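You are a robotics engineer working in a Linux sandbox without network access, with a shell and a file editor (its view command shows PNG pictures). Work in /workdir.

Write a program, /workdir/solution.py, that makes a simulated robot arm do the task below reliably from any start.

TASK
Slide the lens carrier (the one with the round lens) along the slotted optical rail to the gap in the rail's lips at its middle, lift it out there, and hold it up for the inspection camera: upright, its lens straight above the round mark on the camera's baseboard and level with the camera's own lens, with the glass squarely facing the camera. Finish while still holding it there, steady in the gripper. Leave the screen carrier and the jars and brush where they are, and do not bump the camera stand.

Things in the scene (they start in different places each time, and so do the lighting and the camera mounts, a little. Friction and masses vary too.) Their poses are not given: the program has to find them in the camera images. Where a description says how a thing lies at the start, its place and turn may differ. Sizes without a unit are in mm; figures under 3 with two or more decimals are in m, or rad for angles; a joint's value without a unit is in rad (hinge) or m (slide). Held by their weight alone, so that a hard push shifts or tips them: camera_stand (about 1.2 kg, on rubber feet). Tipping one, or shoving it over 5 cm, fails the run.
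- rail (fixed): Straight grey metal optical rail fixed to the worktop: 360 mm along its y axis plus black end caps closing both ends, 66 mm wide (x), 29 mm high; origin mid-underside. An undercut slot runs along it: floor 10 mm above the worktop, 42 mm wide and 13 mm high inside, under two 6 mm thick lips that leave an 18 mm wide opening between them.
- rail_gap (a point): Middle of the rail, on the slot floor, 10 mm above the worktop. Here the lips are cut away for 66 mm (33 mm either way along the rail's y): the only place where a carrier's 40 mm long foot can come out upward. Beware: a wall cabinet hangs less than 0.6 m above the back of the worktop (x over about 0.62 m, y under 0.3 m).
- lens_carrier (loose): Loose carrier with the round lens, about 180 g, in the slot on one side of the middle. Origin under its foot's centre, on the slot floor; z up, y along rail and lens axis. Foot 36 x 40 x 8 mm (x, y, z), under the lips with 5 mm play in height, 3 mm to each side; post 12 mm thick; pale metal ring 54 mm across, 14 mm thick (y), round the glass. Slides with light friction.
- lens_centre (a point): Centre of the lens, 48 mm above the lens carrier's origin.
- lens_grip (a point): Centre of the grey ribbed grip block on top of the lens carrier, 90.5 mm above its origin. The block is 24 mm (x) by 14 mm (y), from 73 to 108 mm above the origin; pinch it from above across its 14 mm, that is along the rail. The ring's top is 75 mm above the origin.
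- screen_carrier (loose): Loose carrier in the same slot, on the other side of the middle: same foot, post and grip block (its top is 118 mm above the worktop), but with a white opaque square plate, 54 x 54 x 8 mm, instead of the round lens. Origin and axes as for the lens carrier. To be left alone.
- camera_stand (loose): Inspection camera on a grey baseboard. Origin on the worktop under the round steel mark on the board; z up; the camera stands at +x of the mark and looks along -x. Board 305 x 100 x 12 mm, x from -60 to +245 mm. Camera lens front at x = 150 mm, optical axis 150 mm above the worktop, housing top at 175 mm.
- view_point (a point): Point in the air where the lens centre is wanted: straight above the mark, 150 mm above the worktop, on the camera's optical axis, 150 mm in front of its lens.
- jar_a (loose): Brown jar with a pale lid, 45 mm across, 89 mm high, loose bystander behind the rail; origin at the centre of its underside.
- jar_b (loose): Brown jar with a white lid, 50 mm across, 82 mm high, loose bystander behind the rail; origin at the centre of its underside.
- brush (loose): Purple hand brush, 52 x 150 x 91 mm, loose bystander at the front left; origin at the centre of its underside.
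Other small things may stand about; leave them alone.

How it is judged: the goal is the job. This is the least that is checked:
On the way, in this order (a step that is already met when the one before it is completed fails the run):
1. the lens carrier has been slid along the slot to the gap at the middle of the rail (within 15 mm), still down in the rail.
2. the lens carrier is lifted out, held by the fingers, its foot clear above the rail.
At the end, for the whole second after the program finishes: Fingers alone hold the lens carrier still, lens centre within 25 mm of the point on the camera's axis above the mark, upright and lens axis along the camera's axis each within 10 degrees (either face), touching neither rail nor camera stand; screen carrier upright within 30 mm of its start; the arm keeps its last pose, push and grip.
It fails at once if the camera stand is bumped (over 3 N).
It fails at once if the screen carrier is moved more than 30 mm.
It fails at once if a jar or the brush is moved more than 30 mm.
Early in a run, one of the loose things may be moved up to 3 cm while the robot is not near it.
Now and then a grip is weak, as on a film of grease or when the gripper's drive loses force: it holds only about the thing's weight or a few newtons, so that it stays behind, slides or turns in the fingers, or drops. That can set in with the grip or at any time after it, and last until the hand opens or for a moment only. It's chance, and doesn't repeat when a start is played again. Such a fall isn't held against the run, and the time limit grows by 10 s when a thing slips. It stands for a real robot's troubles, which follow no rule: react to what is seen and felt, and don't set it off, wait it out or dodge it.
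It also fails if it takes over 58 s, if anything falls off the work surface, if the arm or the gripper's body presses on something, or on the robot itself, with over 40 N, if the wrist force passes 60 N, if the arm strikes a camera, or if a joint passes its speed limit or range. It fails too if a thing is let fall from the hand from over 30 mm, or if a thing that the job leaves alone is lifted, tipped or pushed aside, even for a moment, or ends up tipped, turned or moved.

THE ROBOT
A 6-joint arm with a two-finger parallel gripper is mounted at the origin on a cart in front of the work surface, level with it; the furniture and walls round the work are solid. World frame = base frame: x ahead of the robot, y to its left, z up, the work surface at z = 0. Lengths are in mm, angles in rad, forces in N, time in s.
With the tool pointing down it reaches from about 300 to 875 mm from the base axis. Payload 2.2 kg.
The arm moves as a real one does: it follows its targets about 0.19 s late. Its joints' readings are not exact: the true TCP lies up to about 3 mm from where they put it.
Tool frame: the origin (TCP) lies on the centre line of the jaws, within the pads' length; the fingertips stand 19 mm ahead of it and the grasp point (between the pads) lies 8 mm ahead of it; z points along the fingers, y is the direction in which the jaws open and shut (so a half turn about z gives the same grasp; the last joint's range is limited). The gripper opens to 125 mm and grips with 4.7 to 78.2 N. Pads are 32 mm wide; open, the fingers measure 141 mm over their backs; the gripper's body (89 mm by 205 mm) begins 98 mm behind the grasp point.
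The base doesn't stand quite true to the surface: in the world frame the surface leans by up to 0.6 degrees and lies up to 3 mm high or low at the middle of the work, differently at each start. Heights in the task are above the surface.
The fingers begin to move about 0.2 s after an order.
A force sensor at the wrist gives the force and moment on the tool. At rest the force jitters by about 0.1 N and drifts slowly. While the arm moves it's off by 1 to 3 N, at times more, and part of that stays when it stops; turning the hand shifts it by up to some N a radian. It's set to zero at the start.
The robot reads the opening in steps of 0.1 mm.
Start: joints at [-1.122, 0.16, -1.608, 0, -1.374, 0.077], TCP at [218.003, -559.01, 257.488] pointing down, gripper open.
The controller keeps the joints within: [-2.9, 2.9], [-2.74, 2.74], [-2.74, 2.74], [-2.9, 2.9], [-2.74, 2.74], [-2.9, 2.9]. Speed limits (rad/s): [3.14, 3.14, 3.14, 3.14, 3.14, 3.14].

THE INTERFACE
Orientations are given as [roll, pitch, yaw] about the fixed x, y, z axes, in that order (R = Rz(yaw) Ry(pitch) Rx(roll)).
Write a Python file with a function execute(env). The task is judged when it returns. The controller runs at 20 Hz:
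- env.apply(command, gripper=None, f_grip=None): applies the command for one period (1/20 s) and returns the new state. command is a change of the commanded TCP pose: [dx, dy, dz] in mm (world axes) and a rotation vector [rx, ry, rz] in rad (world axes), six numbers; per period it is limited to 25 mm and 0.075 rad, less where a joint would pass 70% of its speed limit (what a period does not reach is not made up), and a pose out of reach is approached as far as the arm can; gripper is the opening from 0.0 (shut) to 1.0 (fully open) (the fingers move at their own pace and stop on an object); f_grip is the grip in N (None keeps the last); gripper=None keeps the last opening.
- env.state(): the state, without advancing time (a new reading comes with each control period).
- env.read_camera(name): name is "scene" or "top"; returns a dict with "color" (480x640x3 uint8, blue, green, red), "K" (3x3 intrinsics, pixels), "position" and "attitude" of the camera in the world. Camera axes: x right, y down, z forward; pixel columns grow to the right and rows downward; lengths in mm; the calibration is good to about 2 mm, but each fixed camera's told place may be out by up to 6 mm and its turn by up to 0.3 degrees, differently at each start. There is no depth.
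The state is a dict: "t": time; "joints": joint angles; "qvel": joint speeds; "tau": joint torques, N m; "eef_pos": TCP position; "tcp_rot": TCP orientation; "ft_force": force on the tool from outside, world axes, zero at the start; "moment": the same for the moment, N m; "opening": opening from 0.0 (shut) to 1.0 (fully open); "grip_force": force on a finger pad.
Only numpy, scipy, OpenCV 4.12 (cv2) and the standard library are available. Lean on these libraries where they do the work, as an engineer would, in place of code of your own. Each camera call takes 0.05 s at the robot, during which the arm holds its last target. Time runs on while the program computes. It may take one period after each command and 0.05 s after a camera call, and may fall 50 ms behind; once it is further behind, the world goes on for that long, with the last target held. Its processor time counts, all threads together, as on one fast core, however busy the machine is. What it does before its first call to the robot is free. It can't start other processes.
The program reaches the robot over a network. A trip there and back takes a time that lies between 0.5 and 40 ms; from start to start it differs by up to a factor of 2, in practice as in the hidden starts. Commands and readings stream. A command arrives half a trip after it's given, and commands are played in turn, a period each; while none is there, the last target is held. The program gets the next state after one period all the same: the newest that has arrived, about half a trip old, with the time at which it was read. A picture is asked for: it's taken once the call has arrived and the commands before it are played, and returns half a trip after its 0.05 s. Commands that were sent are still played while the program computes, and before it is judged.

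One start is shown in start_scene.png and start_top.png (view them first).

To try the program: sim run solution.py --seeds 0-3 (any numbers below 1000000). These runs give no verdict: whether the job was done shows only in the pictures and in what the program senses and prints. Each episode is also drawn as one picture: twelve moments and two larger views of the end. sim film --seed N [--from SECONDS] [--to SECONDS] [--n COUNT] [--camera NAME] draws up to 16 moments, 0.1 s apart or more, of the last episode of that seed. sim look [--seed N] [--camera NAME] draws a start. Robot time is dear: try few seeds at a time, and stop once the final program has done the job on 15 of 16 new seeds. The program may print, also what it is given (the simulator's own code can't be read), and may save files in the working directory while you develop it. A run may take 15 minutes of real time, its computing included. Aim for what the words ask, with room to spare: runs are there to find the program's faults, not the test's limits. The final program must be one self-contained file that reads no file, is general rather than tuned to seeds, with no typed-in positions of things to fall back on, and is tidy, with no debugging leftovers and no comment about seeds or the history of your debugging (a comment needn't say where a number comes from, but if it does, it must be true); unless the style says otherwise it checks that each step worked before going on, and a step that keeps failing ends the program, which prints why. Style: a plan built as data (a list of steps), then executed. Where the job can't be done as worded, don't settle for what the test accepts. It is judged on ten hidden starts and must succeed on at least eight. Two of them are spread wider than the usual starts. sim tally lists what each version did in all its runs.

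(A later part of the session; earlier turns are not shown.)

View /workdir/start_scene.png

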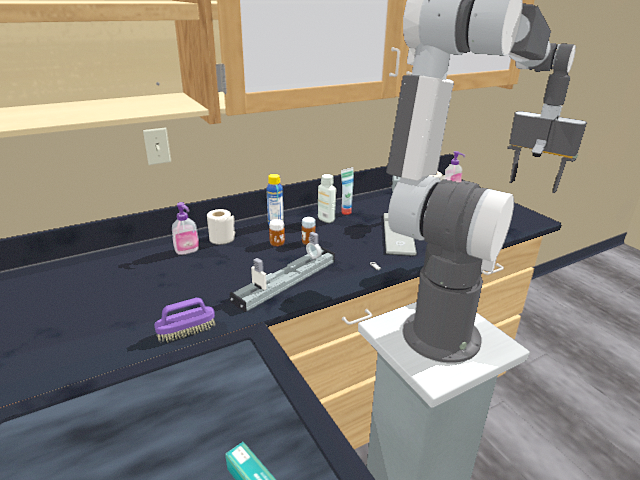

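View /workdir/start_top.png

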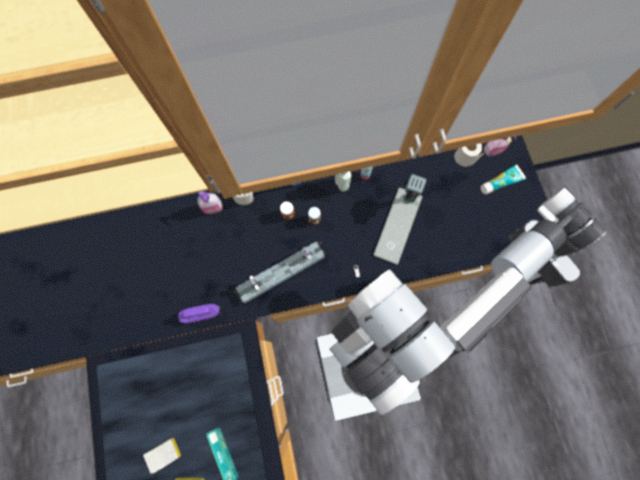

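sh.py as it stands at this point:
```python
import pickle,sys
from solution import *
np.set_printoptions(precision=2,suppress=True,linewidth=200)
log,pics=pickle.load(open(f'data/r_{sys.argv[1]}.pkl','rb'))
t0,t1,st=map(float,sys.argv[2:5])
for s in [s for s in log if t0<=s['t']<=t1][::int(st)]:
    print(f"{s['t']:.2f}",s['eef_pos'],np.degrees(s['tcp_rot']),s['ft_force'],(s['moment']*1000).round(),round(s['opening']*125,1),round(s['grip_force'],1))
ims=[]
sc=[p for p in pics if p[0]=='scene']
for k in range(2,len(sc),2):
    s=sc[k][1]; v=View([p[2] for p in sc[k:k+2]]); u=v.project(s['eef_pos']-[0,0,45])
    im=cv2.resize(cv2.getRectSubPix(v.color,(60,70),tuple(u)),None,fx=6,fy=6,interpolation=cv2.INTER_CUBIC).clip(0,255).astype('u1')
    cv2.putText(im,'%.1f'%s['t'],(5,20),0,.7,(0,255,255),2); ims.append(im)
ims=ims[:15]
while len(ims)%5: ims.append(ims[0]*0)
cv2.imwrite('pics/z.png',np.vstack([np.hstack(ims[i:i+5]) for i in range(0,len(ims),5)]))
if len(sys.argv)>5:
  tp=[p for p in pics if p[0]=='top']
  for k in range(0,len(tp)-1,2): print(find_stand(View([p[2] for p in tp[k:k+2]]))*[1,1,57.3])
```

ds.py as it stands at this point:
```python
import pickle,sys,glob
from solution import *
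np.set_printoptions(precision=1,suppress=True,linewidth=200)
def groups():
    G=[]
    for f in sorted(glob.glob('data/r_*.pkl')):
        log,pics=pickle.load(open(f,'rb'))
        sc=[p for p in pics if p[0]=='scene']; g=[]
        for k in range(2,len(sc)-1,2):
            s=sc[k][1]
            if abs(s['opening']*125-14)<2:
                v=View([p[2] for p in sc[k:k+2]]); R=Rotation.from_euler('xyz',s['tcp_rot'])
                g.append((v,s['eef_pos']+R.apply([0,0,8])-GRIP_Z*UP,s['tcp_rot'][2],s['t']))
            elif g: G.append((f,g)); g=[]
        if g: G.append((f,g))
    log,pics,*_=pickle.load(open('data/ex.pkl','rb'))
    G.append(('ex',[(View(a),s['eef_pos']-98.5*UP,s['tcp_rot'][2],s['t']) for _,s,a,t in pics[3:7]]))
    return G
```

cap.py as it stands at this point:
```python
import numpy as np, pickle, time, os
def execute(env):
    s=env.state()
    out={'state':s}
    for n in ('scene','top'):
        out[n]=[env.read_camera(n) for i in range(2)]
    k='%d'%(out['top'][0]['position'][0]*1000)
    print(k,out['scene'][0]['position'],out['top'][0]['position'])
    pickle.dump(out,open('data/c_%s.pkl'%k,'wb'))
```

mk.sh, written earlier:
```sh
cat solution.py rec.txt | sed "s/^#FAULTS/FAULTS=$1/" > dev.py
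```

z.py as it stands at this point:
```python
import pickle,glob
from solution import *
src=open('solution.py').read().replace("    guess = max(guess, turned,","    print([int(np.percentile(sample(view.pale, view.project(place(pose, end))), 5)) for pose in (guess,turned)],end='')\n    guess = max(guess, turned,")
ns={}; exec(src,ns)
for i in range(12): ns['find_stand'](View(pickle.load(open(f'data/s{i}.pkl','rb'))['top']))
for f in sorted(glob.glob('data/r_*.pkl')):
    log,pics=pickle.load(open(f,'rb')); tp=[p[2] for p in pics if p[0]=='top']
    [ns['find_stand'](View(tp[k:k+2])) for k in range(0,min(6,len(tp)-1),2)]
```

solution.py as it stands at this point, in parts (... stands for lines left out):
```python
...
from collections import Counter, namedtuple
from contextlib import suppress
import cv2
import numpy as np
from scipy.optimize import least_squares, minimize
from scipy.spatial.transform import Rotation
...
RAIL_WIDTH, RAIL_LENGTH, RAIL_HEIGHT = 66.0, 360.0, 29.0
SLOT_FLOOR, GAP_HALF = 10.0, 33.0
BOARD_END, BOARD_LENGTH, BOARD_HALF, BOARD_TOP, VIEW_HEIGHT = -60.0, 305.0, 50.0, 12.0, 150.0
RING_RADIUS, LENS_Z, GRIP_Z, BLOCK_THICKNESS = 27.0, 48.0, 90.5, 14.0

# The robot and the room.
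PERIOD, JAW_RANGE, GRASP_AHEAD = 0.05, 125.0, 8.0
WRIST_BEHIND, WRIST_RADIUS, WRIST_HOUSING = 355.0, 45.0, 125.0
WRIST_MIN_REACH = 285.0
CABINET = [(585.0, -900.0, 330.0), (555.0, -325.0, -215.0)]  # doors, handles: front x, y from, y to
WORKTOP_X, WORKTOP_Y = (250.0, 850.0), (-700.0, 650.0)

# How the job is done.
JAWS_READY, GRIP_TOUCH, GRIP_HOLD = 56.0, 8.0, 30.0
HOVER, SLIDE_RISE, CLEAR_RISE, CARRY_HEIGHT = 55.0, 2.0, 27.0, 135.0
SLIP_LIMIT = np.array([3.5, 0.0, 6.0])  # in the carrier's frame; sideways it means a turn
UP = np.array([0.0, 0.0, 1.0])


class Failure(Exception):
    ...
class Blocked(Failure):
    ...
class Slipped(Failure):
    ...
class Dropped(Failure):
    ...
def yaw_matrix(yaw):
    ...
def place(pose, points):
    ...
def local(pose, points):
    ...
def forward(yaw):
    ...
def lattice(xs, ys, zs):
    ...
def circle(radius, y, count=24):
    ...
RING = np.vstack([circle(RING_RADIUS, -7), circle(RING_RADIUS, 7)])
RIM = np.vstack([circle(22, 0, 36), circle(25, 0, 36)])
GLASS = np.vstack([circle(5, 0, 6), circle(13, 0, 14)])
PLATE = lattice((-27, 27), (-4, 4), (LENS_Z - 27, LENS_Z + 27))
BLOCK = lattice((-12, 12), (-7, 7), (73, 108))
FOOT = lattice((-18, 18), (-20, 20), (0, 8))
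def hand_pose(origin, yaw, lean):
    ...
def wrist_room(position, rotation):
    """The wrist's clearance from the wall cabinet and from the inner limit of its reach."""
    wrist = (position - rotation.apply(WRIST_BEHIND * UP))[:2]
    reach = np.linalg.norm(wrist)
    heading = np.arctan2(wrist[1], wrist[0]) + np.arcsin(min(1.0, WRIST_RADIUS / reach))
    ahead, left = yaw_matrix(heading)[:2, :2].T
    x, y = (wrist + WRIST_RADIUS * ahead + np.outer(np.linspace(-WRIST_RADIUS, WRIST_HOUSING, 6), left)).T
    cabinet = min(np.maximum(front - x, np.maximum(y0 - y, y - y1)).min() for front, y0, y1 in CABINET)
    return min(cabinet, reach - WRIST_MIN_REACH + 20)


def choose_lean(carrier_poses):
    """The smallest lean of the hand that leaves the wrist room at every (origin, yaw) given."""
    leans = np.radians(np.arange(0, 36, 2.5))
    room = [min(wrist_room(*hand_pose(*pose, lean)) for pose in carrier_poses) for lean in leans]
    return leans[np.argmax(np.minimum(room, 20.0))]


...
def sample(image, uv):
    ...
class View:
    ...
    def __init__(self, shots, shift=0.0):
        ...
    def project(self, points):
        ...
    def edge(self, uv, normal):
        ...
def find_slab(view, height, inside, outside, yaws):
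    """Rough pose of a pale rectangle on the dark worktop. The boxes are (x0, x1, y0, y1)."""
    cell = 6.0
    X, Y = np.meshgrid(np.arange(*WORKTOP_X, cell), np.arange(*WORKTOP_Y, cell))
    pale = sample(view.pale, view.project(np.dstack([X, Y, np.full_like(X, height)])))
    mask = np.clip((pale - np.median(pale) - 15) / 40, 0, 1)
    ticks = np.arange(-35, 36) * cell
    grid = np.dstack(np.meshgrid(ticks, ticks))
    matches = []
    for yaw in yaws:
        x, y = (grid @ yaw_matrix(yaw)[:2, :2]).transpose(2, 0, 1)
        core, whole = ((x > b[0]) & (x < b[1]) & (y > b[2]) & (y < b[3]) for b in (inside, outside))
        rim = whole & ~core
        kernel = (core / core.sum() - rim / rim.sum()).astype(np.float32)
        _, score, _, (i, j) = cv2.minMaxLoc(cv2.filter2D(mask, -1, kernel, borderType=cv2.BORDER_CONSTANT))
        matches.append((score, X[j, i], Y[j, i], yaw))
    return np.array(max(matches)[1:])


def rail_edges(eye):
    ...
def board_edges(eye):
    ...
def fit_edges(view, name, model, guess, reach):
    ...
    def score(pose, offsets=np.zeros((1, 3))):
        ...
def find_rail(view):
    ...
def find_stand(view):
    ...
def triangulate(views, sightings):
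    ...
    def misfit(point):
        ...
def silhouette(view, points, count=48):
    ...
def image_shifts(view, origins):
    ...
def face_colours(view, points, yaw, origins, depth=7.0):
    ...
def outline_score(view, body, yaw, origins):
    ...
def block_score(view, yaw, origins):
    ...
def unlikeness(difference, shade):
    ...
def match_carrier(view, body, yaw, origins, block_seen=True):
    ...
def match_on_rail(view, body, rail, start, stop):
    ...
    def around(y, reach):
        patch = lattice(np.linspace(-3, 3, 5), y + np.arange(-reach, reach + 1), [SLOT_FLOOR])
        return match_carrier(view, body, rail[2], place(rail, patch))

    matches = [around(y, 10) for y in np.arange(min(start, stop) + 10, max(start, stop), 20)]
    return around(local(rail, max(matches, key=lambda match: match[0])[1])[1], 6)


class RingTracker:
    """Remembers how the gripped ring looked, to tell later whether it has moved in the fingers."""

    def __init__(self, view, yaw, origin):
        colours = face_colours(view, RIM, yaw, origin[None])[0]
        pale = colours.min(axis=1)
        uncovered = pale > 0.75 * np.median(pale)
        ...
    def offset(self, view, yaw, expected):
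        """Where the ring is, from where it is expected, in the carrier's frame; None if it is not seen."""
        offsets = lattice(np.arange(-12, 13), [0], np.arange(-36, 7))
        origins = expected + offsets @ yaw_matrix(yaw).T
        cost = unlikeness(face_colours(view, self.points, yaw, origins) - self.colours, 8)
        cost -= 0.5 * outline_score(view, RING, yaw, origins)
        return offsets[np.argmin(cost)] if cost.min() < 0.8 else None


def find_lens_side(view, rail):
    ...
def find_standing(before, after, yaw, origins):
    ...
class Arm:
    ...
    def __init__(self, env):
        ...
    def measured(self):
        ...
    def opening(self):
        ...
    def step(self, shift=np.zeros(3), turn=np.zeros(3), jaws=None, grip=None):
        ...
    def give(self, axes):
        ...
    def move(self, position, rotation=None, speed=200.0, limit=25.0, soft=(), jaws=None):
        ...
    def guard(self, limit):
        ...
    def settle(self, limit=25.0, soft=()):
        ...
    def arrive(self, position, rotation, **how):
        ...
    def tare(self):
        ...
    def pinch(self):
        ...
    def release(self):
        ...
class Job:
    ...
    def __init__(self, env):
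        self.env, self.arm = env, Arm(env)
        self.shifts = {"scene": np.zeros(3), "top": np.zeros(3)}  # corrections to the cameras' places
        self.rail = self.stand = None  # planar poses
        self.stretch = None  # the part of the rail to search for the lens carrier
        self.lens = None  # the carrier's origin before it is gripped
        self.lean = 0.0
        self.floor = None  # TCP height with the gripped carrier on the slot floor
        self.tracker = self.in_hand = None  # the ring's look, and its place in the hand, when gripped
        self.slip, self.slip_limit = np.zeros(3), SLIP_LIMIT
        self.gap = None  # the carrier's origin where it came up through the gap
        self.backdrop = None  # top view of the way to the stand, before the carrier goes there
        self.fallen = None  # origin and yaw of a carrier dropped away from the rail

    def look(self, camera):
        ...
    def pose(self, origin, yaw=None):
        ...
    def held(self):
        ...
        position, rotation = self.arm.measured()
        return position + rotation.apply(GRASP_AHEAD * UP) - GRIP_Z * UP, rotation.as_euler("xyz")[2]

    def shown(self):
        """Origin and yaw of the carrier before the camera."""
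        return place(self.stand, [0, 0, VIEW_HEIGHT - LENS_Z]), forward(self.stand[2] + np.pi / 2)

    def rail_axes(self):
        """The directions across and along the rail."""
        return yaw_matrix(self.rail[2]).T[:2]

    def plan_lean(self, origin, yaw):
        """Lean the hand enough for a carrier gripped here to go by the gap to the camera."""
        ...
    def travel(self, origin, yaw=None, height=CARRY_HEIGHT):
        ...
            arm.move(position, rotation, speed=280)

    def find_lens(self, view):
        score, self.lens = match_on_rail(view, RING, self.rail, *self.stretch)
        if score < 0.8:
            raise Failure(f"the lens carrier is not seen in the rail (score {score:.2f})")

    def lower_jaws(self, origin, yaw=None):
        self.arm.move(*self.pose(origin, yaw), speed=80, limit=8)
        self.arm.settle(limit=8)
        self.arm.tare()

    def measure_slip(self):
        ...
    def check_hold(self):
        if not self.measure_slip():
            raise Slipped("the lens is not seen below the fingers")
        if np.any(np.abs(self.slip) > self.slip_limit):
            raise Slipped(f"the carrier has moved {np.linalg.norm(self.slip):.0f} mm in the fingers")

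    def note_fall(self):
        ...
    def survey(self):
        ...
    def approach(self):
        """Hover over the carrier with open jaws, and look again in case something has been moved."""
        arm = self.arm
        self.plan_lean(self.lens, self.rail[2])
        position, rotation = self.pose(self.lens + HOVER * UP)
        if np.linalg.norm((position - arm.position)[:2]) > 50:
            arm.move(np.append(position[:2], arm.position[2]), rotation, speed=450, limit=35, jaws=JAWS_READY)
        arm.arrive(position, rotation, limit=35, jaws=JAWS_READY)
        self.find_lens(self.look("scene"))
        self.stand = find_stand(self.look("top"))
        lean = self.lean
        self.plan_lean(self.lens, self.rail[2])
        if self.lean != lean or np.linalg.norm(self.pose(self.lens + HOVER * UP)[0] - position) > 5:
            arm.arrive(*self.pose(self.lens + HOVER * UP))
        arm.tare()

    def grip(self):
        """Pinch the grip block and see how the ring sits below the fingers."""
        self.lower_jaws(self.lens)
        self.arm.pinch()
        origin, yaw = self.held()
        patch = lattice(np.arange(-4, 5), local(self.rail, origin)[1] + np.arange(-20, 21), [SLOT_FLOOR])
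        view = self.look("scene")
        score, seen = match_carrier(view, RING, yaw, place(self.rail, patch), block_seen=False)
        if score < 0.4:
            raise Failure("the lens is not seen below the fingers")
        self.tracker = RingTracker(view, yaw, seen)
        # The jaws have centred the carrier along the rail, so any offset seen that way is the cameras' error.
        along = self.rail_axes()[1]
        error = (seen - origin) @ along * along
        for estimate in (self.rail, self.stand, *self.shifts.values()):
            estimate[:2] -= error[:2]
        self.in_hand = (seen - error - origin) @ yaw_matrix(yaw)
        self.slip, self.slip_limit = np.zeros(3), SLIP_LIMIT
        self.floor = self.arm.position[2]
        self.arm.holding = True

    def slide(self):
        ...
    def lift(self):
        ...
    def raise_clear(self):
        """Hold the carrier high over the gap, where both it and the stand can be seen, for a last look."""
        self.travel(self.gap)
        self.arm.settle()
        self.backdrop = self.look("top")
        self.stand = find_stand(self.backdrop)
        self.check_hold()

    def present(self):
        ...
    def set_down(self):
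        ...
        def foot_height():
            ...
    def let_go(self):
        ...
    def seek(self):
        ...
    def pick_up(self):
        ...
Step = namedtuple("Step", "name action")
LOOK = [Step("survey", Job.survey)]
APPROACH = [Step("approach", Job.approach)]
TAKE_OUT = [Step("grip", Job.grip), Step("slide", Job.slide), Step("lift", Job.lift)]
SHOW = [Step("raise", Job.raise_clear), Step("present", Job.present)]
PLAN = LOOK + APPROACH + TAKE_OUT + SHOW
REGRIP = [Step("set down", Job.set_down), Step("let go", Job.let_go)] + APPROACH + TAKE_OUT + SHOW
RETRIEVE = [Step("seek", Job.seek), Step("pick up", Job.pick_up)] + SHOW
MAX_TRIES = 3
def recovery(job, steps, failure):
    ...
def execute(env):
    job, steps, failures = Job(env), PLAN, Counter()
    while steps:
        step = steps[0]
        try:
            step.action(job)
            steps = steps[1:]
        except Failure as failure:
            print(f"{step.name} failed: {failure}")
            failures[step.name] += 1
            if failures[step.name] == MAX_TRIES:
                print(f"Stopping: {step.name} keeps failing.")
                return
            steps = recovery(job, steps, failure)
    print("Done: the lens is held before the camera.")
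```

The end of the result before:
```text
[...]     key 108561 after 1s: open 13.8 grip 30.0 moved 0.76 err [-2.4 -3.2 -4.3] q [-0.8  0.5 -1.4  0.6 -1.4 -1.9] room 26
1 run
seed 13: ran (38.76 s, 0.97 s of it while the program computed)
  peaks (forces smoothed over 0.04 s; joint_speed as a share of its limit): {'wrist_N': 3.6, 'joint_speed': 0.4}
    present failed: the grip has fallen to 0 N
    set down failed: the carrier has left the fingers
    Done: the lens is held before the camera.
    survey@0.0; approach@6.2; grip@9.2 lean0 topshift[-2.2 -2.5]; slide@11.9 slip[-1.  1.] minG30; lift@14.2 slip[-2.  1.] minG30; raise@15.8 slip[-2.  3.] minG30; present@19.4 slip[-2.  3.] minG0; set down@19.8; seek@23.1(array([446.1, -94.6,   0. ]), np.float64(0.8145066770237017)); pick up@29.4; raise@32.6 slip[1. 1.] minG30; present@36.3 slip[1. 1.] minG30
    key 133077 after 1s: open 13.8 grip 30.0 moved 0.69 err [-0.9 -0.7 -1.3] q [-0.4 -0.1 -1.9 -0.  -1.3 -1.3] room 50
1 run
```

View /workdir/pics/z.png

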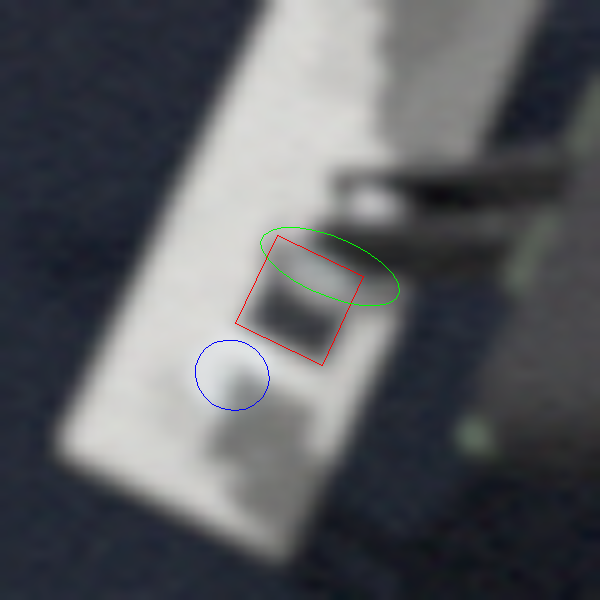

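```bash
cd /workdir; sh mk.sh "{}"; sim run dev.py --seeds 100-109 | grep -v -e drawn -e printed
```

```text
seed 100: ran (20.72 s, 0.67 s of it while the program computed)
  peaks (forces smoothed over 0.04 s; joint_speed as a share of its limit): {'wrist_N': 2.48, 'joint_speed': 0.39}
    Done: the lens is held before the camera.
    survey@0.0; approach@6.0; grip@9.0 lean0 topshift[0.8 7.9]; slide@11.3 slip[-1.  0.] minG30; lift@13.5 slip[-1.  1.] minG30; raise@15.1 slip[-2.  1.] minG30; present@18.3 slip[-2.  1.] minG30
    key 101190 after 1s: open 13.8 grip 30.0 moved 0.63 err [ 1.4  1.2 -1.2] q [-0.5 -0.2 -2.1 -0.  -1.3 -1.1] room 87
seed 101: ran (23.27 s, 0.63 s of it while the program computed)
  peaks (forces smoothed over 0.04 s; joint_speed as a share of its limit): {'wrist_N': 3.22, 'joint_speed': 0.43}
    Done: the lens is held before the camera.
    survey@0.0; approach@7.0; grip@10.0 lean0 topshift[ 2.8 -0.7]; slide@12.9 slip[1. 0.] minG30; lift@15.2 slip[1. 0.] minG30; raise@16.8 slip[1. 0.] minG30; present@20.8 slip[1. 0.] minG30
    key 87363 after 1s: open 13.8 grip 30.0 moved 0.78 err [-0.6 -0.9 -0.1] q [-0.6  0.1 -1.8 -0.  -1.3 -1.5] room 26
seed 102: ran (21.45 s, 0.71 s of it while the program computed)
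  peaks (forces smoothed over 0.04 s; joint_speed as a share of its limit): {'wrist_N': 2.94, 'joint_speed': 0.42}
    Done: the lens is held before the camera.
    survey@0.0; approach@5.9; grip@8.9 lean0 topshift[-4.7 -3.6]; slide@11.6 slip[0. 0.] minG30; lift@13.8 slip[ 1. -1.] minG30; raise@15.4 slip[ 0. -1.] minG30; present@19.0 slip[ 0. -1.] minG30
    key 128882 after 1s: open 13.8 grip 30.0 moved 0.70 err [-0.1 -0.1  0.8] q [-0.3 -0.1 -2.  -0.  -1.3 -1.1] room 62
seed 103: ran (21.27 s, 0.68 s of it while the program computed)
  peaks (forces smoothed over 0.04 s; joint_speed as a share of its limit): {'wrist_N': 2.27, 'joint_speed': 0.26}
    Done: the lens is held before the camera.
    survey@0.0; approach@5.8; grip@8.8 lean0 topshift[ -0.4 -15.8]; slide@11.2 slip[0. 0.] minG30; lift@13.5 slip[-1.  0.] minG30; raise@15.1 slip[0. 0.] minG30; present@18.8 slip[0. 0.] minG30
    key 101583 after 1s: open 13.8 grip 30.0 moved 0.74 err [-0.2 -0.1 -0.2] q [-0.7 -0.1 -2.  -0.  -1.3 -1.2] room 92
seed 104: ran (21.38 s, 0.62 s of it while the program computed)
  peaks (forces smoothed over 0.04 s; joint_speed as a share of its limit): {'wrist_N': 2.84, 'joint_speed': 0.32}
    Done: the lens is held before the camera.
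    survey@0.0; approach@5.8; grip@8.8 lean2 topshift[ 1.8 -5.2]; slide@11.2 slip[-1. -1.] minG30; lift@13.5 slip[-1.  0.] minG30; raise@15.1 slip[0. 0.] minG30; present@18.9 slip[0. 0.] minG30
    key 106316 after 1s: open 13.8 grip 30.0 moved 0.70 err [-0.2 -0.1 -0.3] q [-0.6 -0.2 -2.1  0.  -1.3 -1.1] room 106
seed 105: ran (20.91 s, 0.65 s of it while the program computed)
  peaks (forces smoothed over 0.04 s; joint_speed as a share of its limit): {'wrist_N': 3.31, 'joint_speed': 0.33}
    Done: the lens is held before the camera.
    survey@0.0; approach@5.4; grip@8.4 lean0 topshift[-0.7 -7.8]; slide@11.2 slip[ 1. -1.] minG30; lift@13.4 slip[ 1. -1.] minG30; raise@15.0 slip[0. 1.] minG30; present@18.5 slip[0. 1.] minG30
    key 117827 after 1s: open 13.8 grip 30.0 moved 0.70 err [-0.2 -0.  -1.3] q [-0.4 -0.  -1.9 -0.  -1.3 -1. ] room 35
seed 106: ran (22.17 s, 0.65 s of it while the program computed)
  peaks (forces smoothed over 0.04 s; joint_speed as a share of its limit): {'wrist_N': 2.71, 'joint_speed': 0.33}
    Done: the lens is held before the camera.
    survey@0.0; approach@5.3; grip@8.3 lean5 topshift[2.9 3.1]; slide@11.2 slip[ 0. -1.] minG30; lift@13.4 slip[ 0. -1.] minG30; raise@15.1 slip[0. 0.] minG30; present@19.7 slip[0. 0.] minG30
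    key 79279 after 1s: open 13.8 grip 30.0 moved 0.78 err [-0.1  0.  -0.3] q [-0.7 -0.  -1.9  0.1 -1.2 -1.2] room 89
seed 107: ran (21.91 s, 0.62 s of it while the program computed)
  peaks (forces smoothed over 0.04 s; joint_speed as a share of its limit): {'wrist_N': 2.36, 'joint_speed': 0.27}
    Done: the lens is held before the camera.
    survey@0.0; approach@5.9; grip@8.9 lean0 topshift[-1.2  6.5]; slide@11.8 slip[-1.  0.] minG30; lift@13.9 slip[-1.  0.] minG30; raise@15.6 slip[0. 0.] minG30; present@19.5 slip[0. 0.] minG30
    key 105156 after 1s: open 13.8 grip 30.0 moved 0.82 err [-0.2 -0.  -0.2] q [-0.7  0.1 -1.8 -0.  -1.3 -1.5] room 42
seed 108: ran (21.25 s, 0.62 s of it while the program computed)
  peaks (forces smoothed over 0.04 s; joint_speed as a share of its limit): {'wrist_N': 3.34, 'joint_speed': 0.41}
    Done: the lens is held before the camera.
    survey@0.0; approach@5.5; grip@8.5 lean0 topshift[-2.9  2.9]; slide@10.9 slip[-1.  0.] minG30; lift@13.2 slip[0. 0.] minG30; raise@14.9 slip[1. 1.] minG30; present@18.8 slip[1. 1.] minG30
    key 87492 after 1s: open 13.8 grip 30.0 moved 0.69 err [-0.8 -1.  -1.3] q [-0.6 -0.1 -2.  -0.  -1.3 -1.6] room 93
seed 109: ran (21.41 s, 0.65 s of it while the program computed)
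  peaks (forces smoothed over 0.04 s; joint_speed as a share of its limit): {'wrist_N': 3.52, 'joint_speed': 0.34}
    Done: the lens is held before the camera.
    survey@0.0; approach@5.2; grip@8.2 lean0 topshift[1.6 9.9]; slide@10.9 slip[0. 0.] minG30; lift@13.2 slip[0. 0.] minG30; raise@14.8 slip[0. 0.] minG30; present@19.0 slip[0. 0.] minG30
    key 95881 after 1s: open 13.8 grip 30.0 moved 0.79 err [-0.2 -0.  -0.2] q [-0.6 -0.  -1.9 -0.  -1.3 -1.2] room 39
10 run
```

```bash
cd /workdir; python3 sh.py 101583 7.6 8.6 1
```

View /workdir/pics/z.png

```text
7.62 [508.77  -1.47 108.33] [180.     0.02  25.58] [-1.42  1.9   0.15] [129.  58.  24.] 56.0 0.0
7.67 [508.77  -1.48 108.32] [180.     0.02  25.58] [-1.3   1.96  0.33] [124.  57.  24.] 56.0 0.0
7.72 [508.76  -1.48 108.3 ] [180.     0.02  25.58] [-1.45  2.18  0.1 ] [103.  44.  20.] 56.0 0.0
7.78 [508.74  -1.48 108.29] [-180.      0.02   25.59] [-1.19  1.94  0.26] [127.  50.  34.] 54.3 0.0
7.83 [508.74  -1.48 108.28] [-180.      0.02   25.58] [-1.51  2.19  0.16] [117.  58.  19.] 51.5 0.0
7.88 [508.74  -1.48 108.28] [-180.      0.02   25.58] [-1.45  2.1   0.29] [121.  54.  37.] 48.3 0.0
7.92 [508.74  -1.48 108.28] [-180.      0.02   25.58] [-1.36  2.27  0.22] [111.  56.  23.] 44.8 0.0
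7.97 [508.74  -1.48 108.28] [-180.      0.02   25.59] [-1.33  1.99 -0.05] [108.  50.   8.] 41.3 0.0
8.03 [508.73  -1.48 108.27] [-180.      0.03   25.58] [-1.51  2.04  0.01] [125.  63.  26.] 37.9 0.0
8.07 [508.73  -1.47 108.26] [-180.      0.03   25.58] [-1.34  2.02  0.06] [119.  57.  32.] 34.3 0.0
8.12 [508.77  -1.54 108.28] [179.99   0.02  25.59] [-1.44  1.46 -0.25] [46. 17. 22.] 30.8 0.1
8.18 [508.78  -1.54 108.29] [179.99   0.02  25.59] [-1.39  1.37  0.25] [66. 37. 18.] 27.4 0.0
8.22 [508.75  -1.5  108.27] [180.     0.02  25.59] [-1.36  1.68  0.19] [90. 33.  7.] 23.8 0.0
8.28 [508.78  -1.53 108.27] [179.99   0.02  25.58] [-1.24  1.84 -0.04] [73. 34. 12.] 20.3 0.1
8.32 [508.77  -1.54 108.28] [179.99   0.02  25.59] [-1.4   1.53  0.03] [59. 30. 32.] 16.9 0.1
8.38 [508.76  -1.48 108.26] [180.     0.02  25.59] [-1.27  0.85 -0.34] [211. 101.  21.] 13.9 8.0
8.43 [508.72  -1.45 108.24] [-180.      0.03   25.59] [-1.27  2.12  2.44] [154.  41.  20.] 13.9 8.0
8.47 [508.71  -1.47 108.25] [-180.      0.03   25.58] [-1.49  1.84 -0.14] [122.  62.  11.] 13.9 8.0
8.53 [508.7   -1.47 108.24] [-180.      0.03   25.58] [-1.56  2.04  0.27] [117.  68.  17.] 13.8 30.0
8.57 [508.7   -1.47 108.24] [-180.      0.03   25.58] [-1.76  1.78 -0.2 ] [111.  74.   2.] 13.8 30.0
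```

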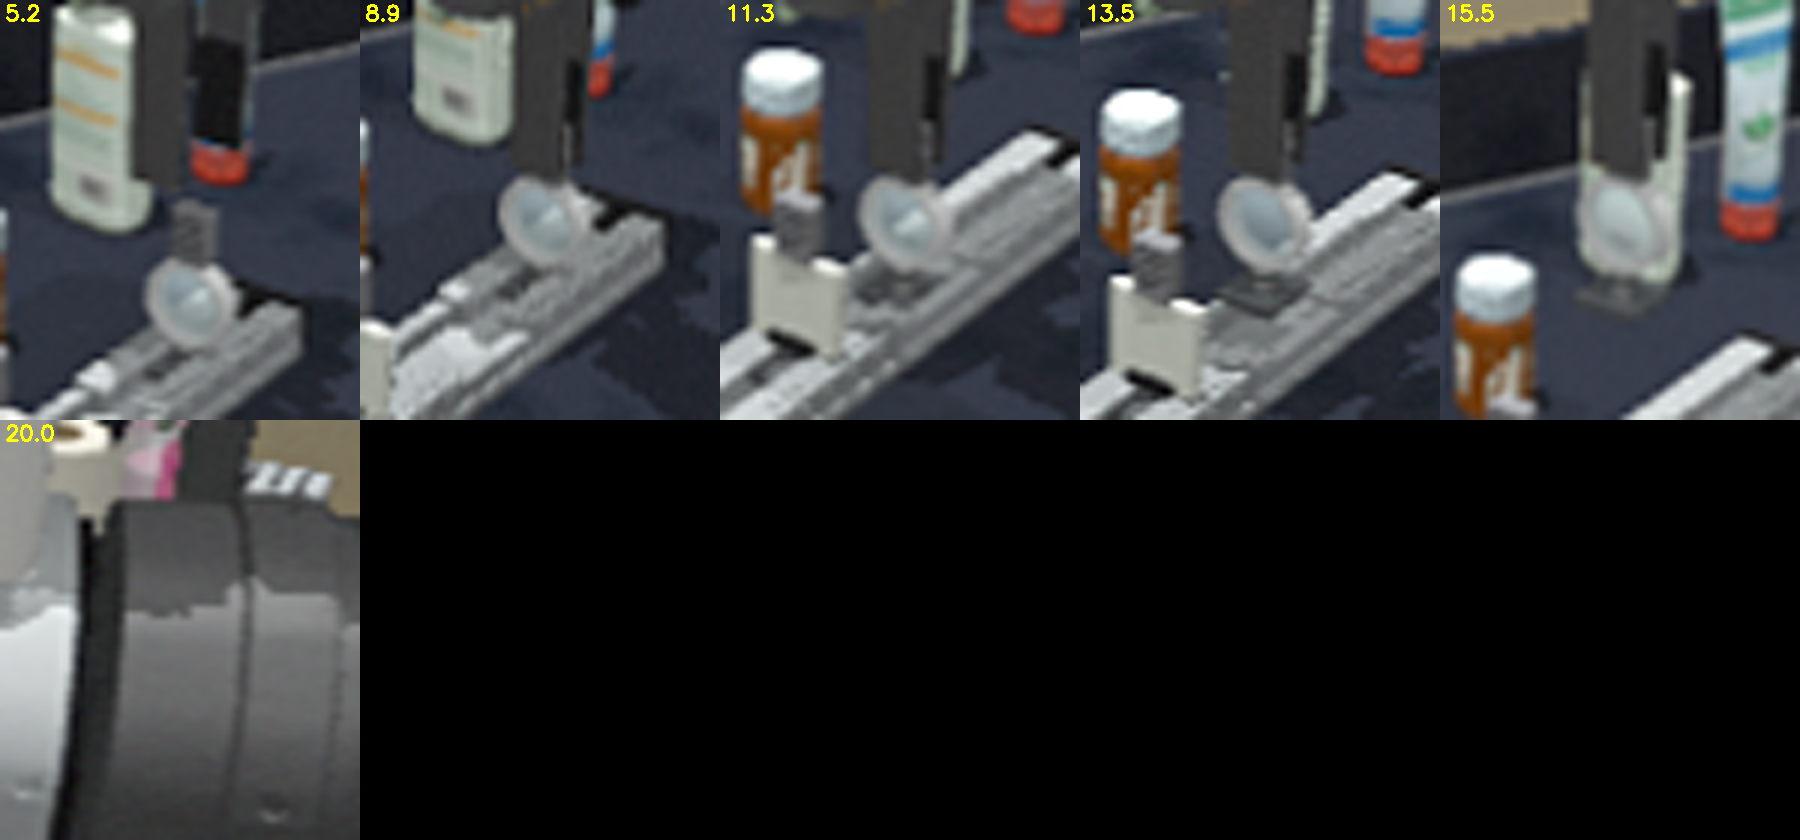

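```bash
cd /workdir; python3 - <<'E'
s=open('solution.py').read()
def rep(a,b):
    global s
    assert s.count(a)==1,a
    s=s.replace(a,b)
rep('JAWS_READY, GRIP_TOUCH, GRIP_HOLD = 56.0','JAWS_READY, GRIP_TOUCH, GRIP_HOLD = 66.0')
rep('np.arange(-20, 21), [SLOT_FLOOR])','np.arange(-24, 25), [SLOT_FLOOR])')
rep('        self.stand = find_stand(self.look("top"))\n','        self.refit_stand(self.look("top"))\n')
rep('        self.stand = find_stand(self.backdrop)\n','        self.refit_stand(self.backdrop)\n')
rep('''    def lower_jaws''','''    def refit_stand(self, view):
        """Follow the stand if it has been nudged."""
        try:
            self.stand = fit_edges(view, "camera stand", board_edges, self.stand, 39)
        except Failure as failure:
            print(f"Keeping the last sighting: {failure}")

    def lower_jaws''')
rep('''    print("Done: the lens is held before the camera.")''','''    print(f"Done: the lens is held before the camera, jaws at {job.arm.opening:.1f} mm"
          f" and {job.arm.state['grip_force']:.0f} N, last seen {np.linalg.norm(job.slip):.0f} mm from where it was gripped.")''')
open('solution.py','w').write(s)
E
cat > z.py <<'E'
import pickle,glob
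from solution import *
from ds import groups
np.set_printoptions(precision=2,suppress=True,linewidth=200)
D=[]
for f in sorted(glob.glob('data/r_*.pkl')):
    log,pics=pickle.load(open(f,'rb')); tp=[p[2] for p in pics if p[0]=='top']
    V=[View(tp[k:k+2]) for k in range(0,min(6,len(tp)-1),2)]; g=find_stand(V[0])
    for v in V[1:]:
        g=fit_edges(v,'s',board_edges,g,39); D.append((g-find_stand(v))*[1,1,57.3])
print(len(D),np.abs(D).max(0))
ns={}; exec(open('solution.py').read().replace("return offsets[np.argmin(cost)] if cost.min() < 0.8 else None","return round(float(cost.min()),2)"),ns)
for f,g in groups():
    v,o,yaw,t=g[0]; sc,seen=match_carrier(v,RING,yaw,o+lattice(np.arange(-20,21),[0],np.arange(-20,21))@yaw_matrix(yaw).T,False)
    T=ns['RingTracker'](v,yaw,seen); d=seen-o
    print(f,round(np.degrees(yaw)),[T.offset(v,y,o+d) for v,o,y,t in g[1:4] if abs(y-yaw)<.05])
E
python3 z.py; awk 'length>120' solution.py
```

```text
41 [  0.33   0.43 360.17]
data/r_100131.pkl 27 [0.11, 0.13, 0.17]
data/r_100131.pkl 27 [0.07, 0.08, 0.2]
data/r_101190.pkl 12 [0.43, 0.38, 0.45]
data/r_101583.pkl 26 [0.17, 0.22, 0.35]
data/r_104332.pkl 24 [0.13, 0.14, 0.03]
data/r_105156.pkl 23 [0.4, 0.44, 0.35]
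data/r_106316.pkl 9 [0.23, 0.18, 0.07]
data/r_108561.pkl 23 [0.27, 0.38, 0.28]
data/r_116526.pkl 20 [0.45, 0.51, 0.5]
data/r_116526.pkl 20 [0.36, 0.35, 0.32]
data/r_116526.pkl 20 [0.35, 0.36]
data/r_116588.pkl 15 [0.12, 0.12, 0.11]
data/r_116588.pkl 15 [0.16, 0.17, 0.28]
data/r_117827.pkl 12 [0.29, 0.26, 0.36]
data/r_119461.pkl 27 [0.25, 0.26, 0.23]
data/r_123751.pkl 9 [-0.05, -0.04, 0.16]
data/r_128882.pkl 16 [0.25, 0.24, 0.19]
data/r_133077.pkl 23 [0.1, 0.16, 0.24]
data/r_79279.pkl 10 [0.16, 0.19, 0.24]
data/r_87363.pkl 20 [0.23, 0.27, 0.41]
data/r_87492.pkl 14 [0.12, 0.21, 0.42]
data/r_91673.pkl 26 [0.25, 0.22, 0.55]
data/r_93066.pkl 26 [0.13, 0.18]
data/r_94058.pkl 7 [0.07, 0.12, 0.14]
data/r_95881.pkl 22 [0.17, 0.17, 0.21]
data/r_99649.pkl 14 [0.32, 0.28, 0.39]
ex 19 [0.15, 0.01, 0.12]
          f" and {job.arm.state['grip_force']:.0f} N, last seen {np.linalg.norm(job.slip):.0f} mm from where it was gripped.")
```

```bash
cd /workdir; python3 - <<'E'
s=open('solution.py').read()
def rep(a,b):
    global s
    assert s.count(a)==1,a
    s=s.replace(a,b)
rep('''          f" and {job.arm.state['grip_force']:.0f} N, last seen {np.linalg.norm(job.slip):.0f} mm from where it was gripped.")''',
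'''          f" and {job.arm.state['grip_force']:.0f} N, slip at the last look {np.linalg.norm(job.slip):.0f} mm.")''')
rep('''        if not self.measure_slip():
            raise Slipped("the lens is not seen below the fingers")
''','''        """The ring must be where it was gripped. If a fresh grip does not bring it into view, the jaws must tell."""
        if not self.measure_slip():
            if not self.was_hidden:
                self.was_hidden = True
                raise Slipped("the lens is not seen below the fingers")
            print("The lens is hidden; going by the opening and force of the jaws.")
''')
rep('''        self.gap = None  # the carrier's''','''        self.was_hidden = False
        self.gap = None  # the carrier's''')
rep('WRIST_MIN_REACH = 285.0\n','WRIST_MIN_REACH, WRIST_MARGIN = 265.0, 20.0\n')
rep('reach - WRIST_MIN_REACH + 20)','reach - WRIST_MIN_REACH)')
rep('np.minimum(room, 20.0)','np.minimum(room, WRIST_MARGIN)')
rep('''CABINET = [(585.0, -900.0, 330.0), (555.0, -325.0, -215.0)]  # doors, handles: front x, y from, y to''','''CABINET = [(585.0, -900.0, 330.0), (555.0, -325.0, -215.0)]  # keep-out for doors, handles: front x, y from, y to''')
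rep('''def choose_lean(carrier_poses):
    """The smallest lean of the hand that leaves the wrist room at every (origin, yaw) given."""''','''def choose_lean(carrier_poses):
    """The smallest lean of the hand that leaves the wrist its margin at every (origin, yaw), or else the roomiest."""''')
rep('''    def rail_axes''','''    def rail_axes''')
open('solution.py','w').write(s)
E
awk 'length>120' solution.py; sed -n 1,60p solution.py; sim run solution.py --seeds 200-215 | grep -v -e drawn -e printed
```

```text
"""Slide the lens carrier to the rail's gap, lift it out and hold it before the inspection camera.

Lengths are in mm, angles in rad, forces in N. A planar pose is (x, y, yaw) in the world.
The job is the list PLAN at the end of the file. Every step checks its own result, and a failed
step is answered with one of the recovery plans listed beside it.
"""
from collections import Counter, namedtuple
from contextlib import suppress

import cv2
import numpy as np
from scipy.optimize import least_squares, minimize
from scipy.spatial.transform import Rotation

cv2.setNumThreads(1)

# The things, each in its own frame.
RAIL_WIDTH, RAIL_LENGTH, RAIL_HEIGHT = 66.0, 360.0, 29.0
SLOT_FLOOR, GAP_HALF = 10.0, 33.0
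BOARD_END, BOARD_LENGTH, BOARD_HALF, BOARD_TOP, VIEW_HEIGHT = -60.0, 305.0, 50.0, 12.0, 150.0
RING_RADIUS, LENS_Z, GRIP_Z, BLOCK_THICKNESS = 27.0, 48.0, 90.5, 14.0

# The robot and the room.
PERIOD, JAW_RANGE, GRASP_AHEAD = 0.05, 125.0, 8.0
WRIST_BEHIND, WRIST_RADIUS, WRIST_HOUSING = 355.0, 45.0, 125.0
WRIST_MIN_REACH, WRIST_MARGIN = 265.0, 20.0
CABINET = [(585.0, -900.0, 330.0), (555.0, -325.0, -215.0)]  # keep-out for doors, handles: front x, y from, y to
WORKTOP_X, WORKTOP_Y = (250.0, 850.0), (-700.0, 650.0)

# How the job is done.
JAWS_READY, GRIP_TOUCH, GRIP_HOLD = 66.0, 8.0, 30.0
HOVER, SLIDE_RISE, CLEAR_RISE, CARRY_HEIGHT = 55.0, 2.0, 27.0, 135.0
SLIP_LIMIT = np.array([3.5, 0.0, 6.0])  # in the carrier's frame; sideways it means a turn
UP = np.array([0.0, 0.0, 1.0])


class Failure(Exception):
    """A step did not work."""


class Blocked(Failure):
    """The hand met more force than the move allows."""


class Slipped(Failure):
    """The carrier is no longer held firmly where it was gripped."""


class Dropped(Failure):
    """The carrier has left the fingers."""


# ---------------------------------------------------------------- geometry

def yaw_matrix(yaw):
    return Rotation.from_euler("z", yaw).as_matrix()


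def place(pose, points):
    """World coordinates of points given in the frame of a planar pose."""
seed 200: ran (2.33 s, 0.18 s of it while the program computed)
  peaks (forces smoothed over 0.04 s; joint_speed as a share of its limit): {'wrist_N': 0.16, 'joint_speed': 0.0}
    survey failed: the rail is not clearly seen (edge score 0.48)
    survey failed: the rail is not clearly seen (edge score 0.48)
    survey failed: the rail is not clearly seen (edge score 0.48)
    Stopping: survey keeps failing.
seed 201: ran (19.86 s, 0.28 s of it while the program computed)
  peaks (forces smoothed over 0.04 s; joint_speed as a share of its limit): {'wrist_N': 3.0, 'joint_speed': 0.35}
    Done: the lens is held before the camera, jaws at 13.8 mm and 30 N, slip at the last look 1 mm.
seed 202: ran (19.17 s, 0.28 s of it while the program computed)
  peaks (forces smoothed over 0.04 s; joint_speed as a share of its limit): {'wrist_N': 2.79, 'joint_speed': 0.29}
    Done: the lens is held before the camera, jaws at 13.8 mm and 30 N, slip at the last look 1 mm.
seed 203: ran (21.19 s, 0.29 s of it while the program computed)
  peaks (forces smoothed over 0.04 s; joint_speed as a share of its limit): {'wrist_N': 3.51, 'joint_speed': 0.39}
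    Done: the lens is held before the camera, jaws at 13.8 mm and 30 N, slip at the last look 2 mm.
seed 204: ran (22.41 s, 0.39 s of it while the program computed)
  peaks (forces smoothed over 0.04 s; joint_speed as a share of its limit): {'wrist_N': 3.1, 'joint_speed': 0.36}
    Done: the lens is held before the camera, jaws at 13.8 mm and 30 N, slip at the last look 1 mm.
seed 205: ran (27.22 s, 0.28 s of it while the program computed)
  peaks (forces smoothed over 0.04 s; joint_speed as a share of its limit): {'wrist_N': 3.35, 'joint_speed': 0.32}
    lift failed: the grip has fallen to 5 N
    Done: the lens is held before the camera, jaws at 13.8 mm and 30 N, slip at the last look 0 mm.
seed 206: ran (19.46 s, 0.28 s of it while the program computed)
  peaks (forces smoothed over 0.04 s; joint_speed as a share of its limit): {'wrist_N': 2.73, 'joint_speed': 0.27}
    Done: the lens is held before the camera, jaws at 13.8 mm and 30 N, slip at the last look 0 mm.
seed 207: ran (20.45 s, 0.28 s of it while the program computed)
  peaks (forces smoothed over 0.04 s; joint_speed as a share of its limit): {'wrist_N': 2.75, 'joint_speed': 0.32}
    Done: the lens is held before the camera, jaws at 13.8 mm and 30 N, slip at the last look 1 mm.
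seed 208: ran (21.94 s, 0.32 s of it while the program computed)
  peaks (forces smoothed over 0.04 s; joint_speed as a share of its limit): {'wrist_N': 5.82, 'joint_speed': 0.33}
    Done: the lens is held before the camera, jaws at 13.8 mm and 30 N, slip at the last look 1 mm.
seed 209: ran (20.16 s, 0.28 s of it while the program computed)
  peaks (forces smoothed over 0.04 s; joint_speed as a share of its limit): {'wrist_N': 2.34, 'joint_speed': 0.42}
    Done: the lens is held before the camera, jaws at 13.8 mm and 30 N, slip at the last look 0 mm.
seed 210: ran (20.52 s, 0.28 s of it while the program computed)
  peaks (forces smoothed over 0.04 s; joint_speed as a share of its limit): {'wrist_N': 8.46, 'joint_speed': 0.46}
    Done: the lens is held before the camera, jaws at 13.8 mm and 30 N, slip at the last look 1 mm.
seed 211: ran (21.48 s, 0.29 s of it while the program computed)
  peaks (forces smoothed over 0.04 s; joint_speed as a share of its limit): {'wrist_N': 2.45, 'joint_speed': 0.34}
    Done: the lens is held before the camera, jaws at 13.8 mm and 30 N, slip at the last look 0 mm.
seed 212: ran (19.79 s, 0.28 s of it while the program computed)
  peaks (forces smoothed over 0.04 s; joint_speed as a share of its limit): {'wrist_N': 2.41, 'joint_speed': 0.29}
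    Done: the lens is held before the camera, jaws at 13.8 mm and 30 N, slip at the last look 0 mm.
seed 213: ran (19.43 s, 0.27 s of it while the program computed)
  peaks (forces smoothed over 0.04 s; joint_speed as a share of its limit): {'wrist_N': 3.49, 'joint_speed': 0.31}
    Done: the lens is held before the camera, jaws at 13.8 mm and 30 N, slip at the last look 1 mm.
seed 214: ran (20.81 s, 0.29 s of it while the program computed)
  peaks (forces smoothed over 0.04 s; joint_speed as a share of its limit): {'wrist_N': 3.17, 'joint_speed': 0.41}
    Done: the lens is held before the camera, jaws at 13.8 mm and 30 N, slip at the last look 2 mm.
seed 215: ran (20.67 s, 0.29 s of it while the program computed)
  peaks (forces smoothed over 0.04 s; joint_speed as a share of its limit): {'wrist_N': 2.69, 'joint_speed': 0.32}
    Done: the lens is held before the camera, jaws at 13.8 mm and 30 N, slip at the last look 1 mm.
16 run
```

```bash
cd /workdir; sim run cap.py --seeds 200 | grep -v peaks; f=$(ls -t data/c_*.pkl|head -1); mv $f data/s12.pkl; cat > z.py <<'E'
import pickle
from solution import *
d=pickle.load(open('data/s12.pkl','rb')); top,sc=View(d['top']),View(d['scene'])
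g=find_slab(top, 22, (-36, 36, -182, 182), (-54, 54, -200, 200), np.radians(np.arange(-90, 90, 3))); print(g)
try: print(find_rail(top))
except Failure as e: print(e)
cv2.imwrite('pics/z.png',cv2.resize(np.hstack([top.color,sc.color]),None,fx=1.5,fy=1.5,interpolation=cv2.INTER_CUBIC).clip(0,255).astype('u1'))
E
python3 z.py
```

View /workdir/pics/z.png

```text
seed 200: ran (1.58 s)
  printed:
    103642 [-657.32360933  743.92419738  808.83687385] [ 103.64297532  164.24715782 1675.99891189]
1 run
[814. 152.   0.]
the rail is not clearly seen (edge score 0.48)
```

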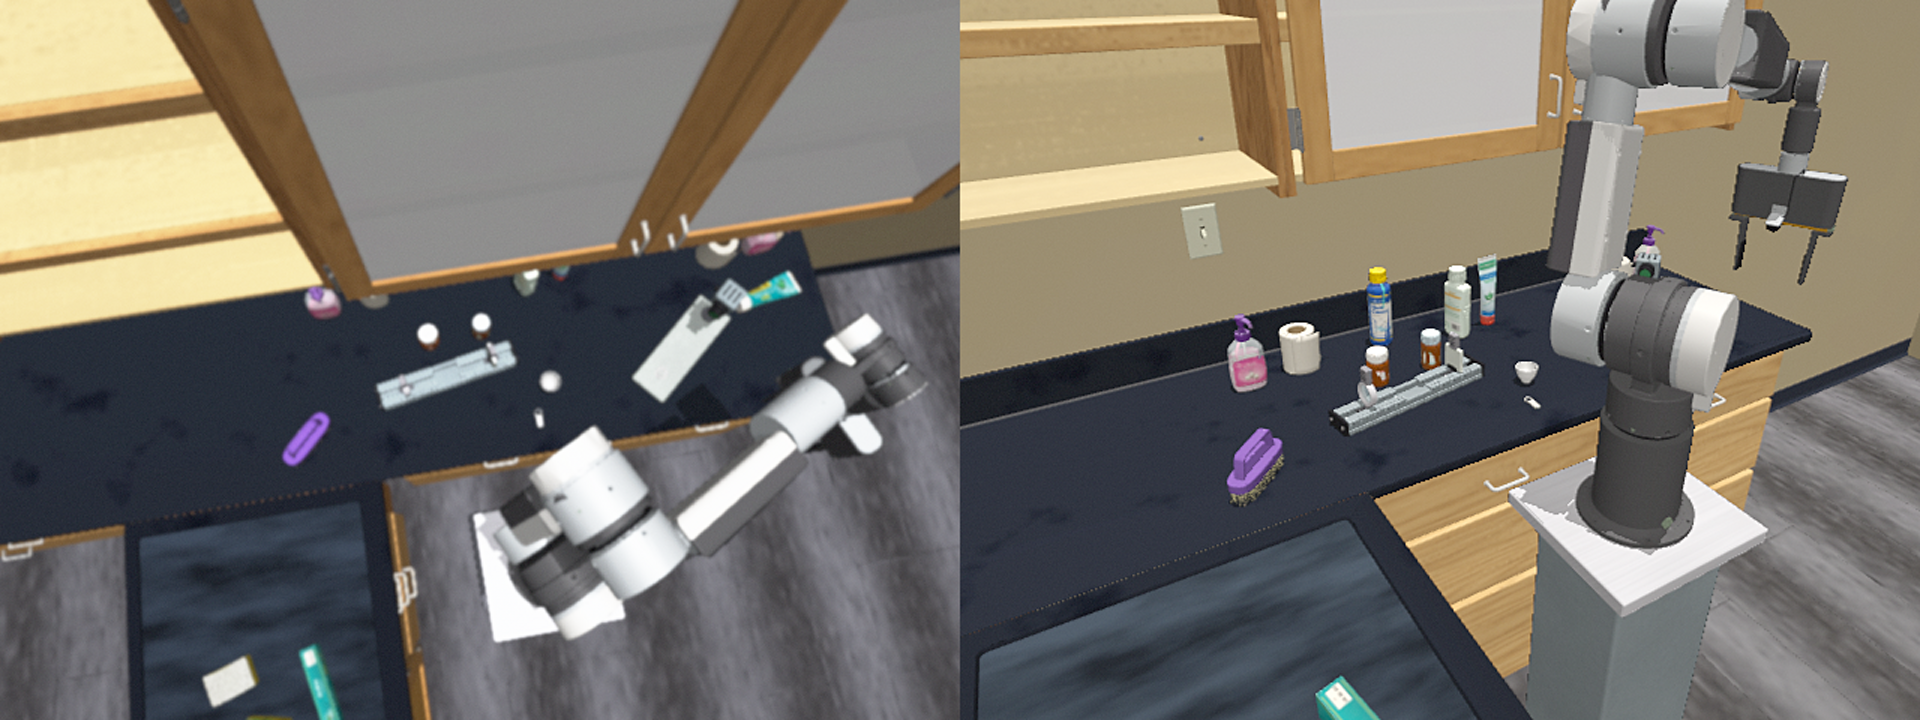

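```bash
cd /workdir; sed -i 's/borderType=cv2.BORDER_CONSTANT/borderType=cv2.BORDER_REPLICATE/; s/WORKTOP_X, WORKTOP_Y = (250.0, 850.0), (-700.0, 650.0)/WORKTOP_X, WORKTOP_Y = (250.0, 760.0), (-700.0, 650.0)  # as far as the top camera sees it/' solution.py; cat > z.py <<'E'
import pickle,glob
from solution import *
np.set_printoptions(precision=2,suppress=True,linewidth=200)
src=open('solution.py').read().replace("        matches.append((score, X[j, i], Y[j, i], yaw))","        matches.append((score, X[j, i], Y[j, i], yaw)); M.append(cv2.filter2D(mask, -1, kernel, borderType=cv2.BORDER_REPLICATE))").replace("    matches = []\n","    matches = []; M=[]\n").replace("return np.array(max(matches)[1:])","b=max(matches); M=np.max(M,0); M[np.hypot(X-b[1],Y-b[2])<230]=0; k=M.argmax(); print('%.2f next %.2f at %d %d'%(b[0],M.max(),X.flat[k],Y.flat[k]),end=' | '); return np.array(b[1:])")
ns={}; exec(src,ns)
S=[pickle.load(open(f'data/s{i}.pkl','rb')) for i in range(13)]
for f in sorted(glob.glob('data/r_*.pkl')):
    log,pics=pickle.load(open(f,'rb')); S.append(dict(state=log[0],top=[p[2] for p in pics[:2]],scene=[p[2] for p in pics[2:4]]))
for d in S:
    class E:
        def state(s): return d['state']
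        def read_camera(s,n): return d[n][0]
    j=ns['Job'](E()); j.survey(); print(j.rail,j.stand,local(j.rail,j.lens)[1].round())
E
python3 z.py
```

```text
0.86 next 0.48 at 484 -322 | 0.90 next 0.73 at 472 -46 | [438.53  77.45   0.32] [ 386.4  -281.53   -0.63] -111.0
0.89 next 0.48 at 508 -220 | 0.90 next 0.76 at 754 470 | [423.7  254.99   0.16] [ 434.96 -124.73   -1.05] 120.0
0.82 next 0.48 at 754 -88 | 0.89 next 0.75 at 604 -376 | [509.03 170.8    0.11] [ 410.45 -198.46   -0.77] -96.0
0.84 next 0.48 at 478 -376 | 0.89 next 0.75 at 520 158 | [463.78 271.4    0.42] [ 386.11 -273.01   -0.69] 107.0
0.83 next 0.50 at 718 -700 | 0.88 next 0.75 at 448 296 | [469.13 172.24   0.13] [ 432.54 -253.56   -0.62] -101.0
0.84 next 0.47 at 754 -94 | 0.91 next 0.73 at 358 272 | [394.47 153.69   0.22] [ 381.29 -335.74   -0.67] 105.0
0.88 next 0.50 at 754 -94 | 0.88 next 0.71 at 376 278 | [419.87 162.79   0.47] [ 508.81 -366.82   -0.65] 115.0
0.86 next 0.45 at 754 -94 | 0.89 next 0.73 at 430 224 | [470.13 105.36   0.36] [ 548.25 -260.05   -0.75] 106.0
0.85 next 0.50 at 400 374 | 0.88 next 0.74 at 454 278 | [501.09 162.7    0.42] [ 444.96 -227.88   -0.71] -126.0
0.87 next 0.50 at 754 -88 | 0.87 next 0.73 at 460 266 | [499.13 149.14   0.41] [ 533.04 -378.07   -0.62] -125.0
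0.89 next 0.51 at 754 -88 | 0.91 next 0.74 at 628 -412 | [473.91 148.58   0.15] [ 431.36 -241.94   -0.7 ] -113.0
0.88 next 0.51 at 754 -82 | 0.89 next 0.78 at 754 464 | [410.62 267.46   0.11] [ 392.71 -350.57   -1.12] -96.0
0.83 next 0.48 at 754 -94 | 0.87 next 0.75 at 538 44 | [513.68 165.8    0.18] [ 425.11 -391.51   -0.89] 112.0
0.87 next 0.49 at 490 -238 | 0.87 next 0.73 at 532 -370 | [427.38 111.43   0.48] [ 417.54 -143.05   -1.1 ] 122.0
0.89 next 0.48 at 754 -100 | 0.80 next 0.71 at 454 -52 | [420.02  69.74   0.21] [ 360.74 -270.28    5.38] 94.0
0.84 next 0.45 at 754 -70 | 0.90 next 0.73 at 418 206 | [466.2   91.26   0.45] [ 359.   -330.     -1.01] -102.0
0.85 next 0.50 at 400 374 | 0.88 next 0.74 at 454 278 | [501.   162.7    0.42] [ 445.   -228.01   -0.71] -125.0
0.83 next 0.52 at 754 -94 | 0.88 next 0.73 at 406 200 | [447.12  79.32   0.4 ] [ 412.55 -367.44   -0.77] -121.0
0.83 next 0.52 at 754 -82 | 0.90 next 0.80 at 754 464 | [507.65 177.22   0.15] [ 376.26 -252.16   -1.07] -105.0
0.87 next 0.50 at 754 -88 | 0.87 next 0.73 at 448 260 | [499.16 149.25   0.41] [ 533.08 -378.02   -0.61] -125.0
0.86 next 0.45 at 754 -94 | 0.89 next 0.73 at 430 224 | [470.08 105.55   0.36] [ 548.46 -260.15   -0.75] 106.0
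0.90 next 0.47 at 544 -292 | 0.90 next 0.75 at 652 -358 | [429.93 155.64   0.25] [ 453.64 -186.99   -0.73] -96.0
0.83 next 0.48 at 754 -82 | 0.90 next 0.74 at 400 266 | [427.79 140.55   0.21] [ 436.78 -267.02   -0.97] -118.0
0.88 next 0.50 at 754 -94 | 0.88 next 0.71 at 376 278 | [419.98 162.74   0.47] [ 509.09 -367.05   -0.65] 115.0
0.89 next 0.51 at 754 -88 | 0.91 next 0.74 at 628 -412 | [473.81 148.66   0.15] [ 431.48 -241.79   -0.7 ] -112.0
0.86 next 0.49 at 754 -82 | 0.90 next 0.74 at 664 -352 | [446.14 229.74   0.29] [ 465.53 -180.32   -0.75] 117.0
0.84 next 0.49 at 754 -88 | 0.91 next 0.72 at 430 272 | [469.72 154.42   0.4 ] [ 432.7  -228.56   -0.75] 112.0
0.81 next 0.53 at 754 -94 | 0.86 next 0.76 at 490 356 | [512.98 235.69   0.18] [ 352.72 -349.55   -1.13] -125.0
0.82 next 0.49 at 754 -94 | 0.87 next 0.74 at 406 272 | [443.14 155.45   0.35] [ 442.69 -346.98   -0.66] 124.0
0.85 next 0.49 at 754 -88 | 0.89 next 0.73 at 454 20 | [431.26 141.72   0.24] [ 375.24 -297.92   -0.6 ] 97.0
0.82 next 0.49 at 754 -82 | 0.92 next 0.77 at 754 470 | [501.51 210.14   0.45] [ 433.38 -242.63   -0.96] 112.0
0.81 next 0.49 at 754 -88 | 0.88 next 0.75 at 478 182 | [427.97 298.12   0.45] [ 466.7  -127.43   -1.17] -118.0
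0.88 next 0.51 at 754 -82 | 0.89 next 0.78 at 754 470 | [410.64 267.45   0.11] [ 392.67 -350.26   -1.12] -96.0
0.84 next 0.48 at 754 -100 | 0.89 next 0.73 at 364 320 | [403.48 199.75   0.39] [ 426.71 -311.95   -0.98] -116.0
0.84 next 0.49 at 754 -100 | 0.87 next 0.73 at 388 176 | [420.56  56.53   0.24] [ 439.56 -254.29   -0.62] -128.0
```

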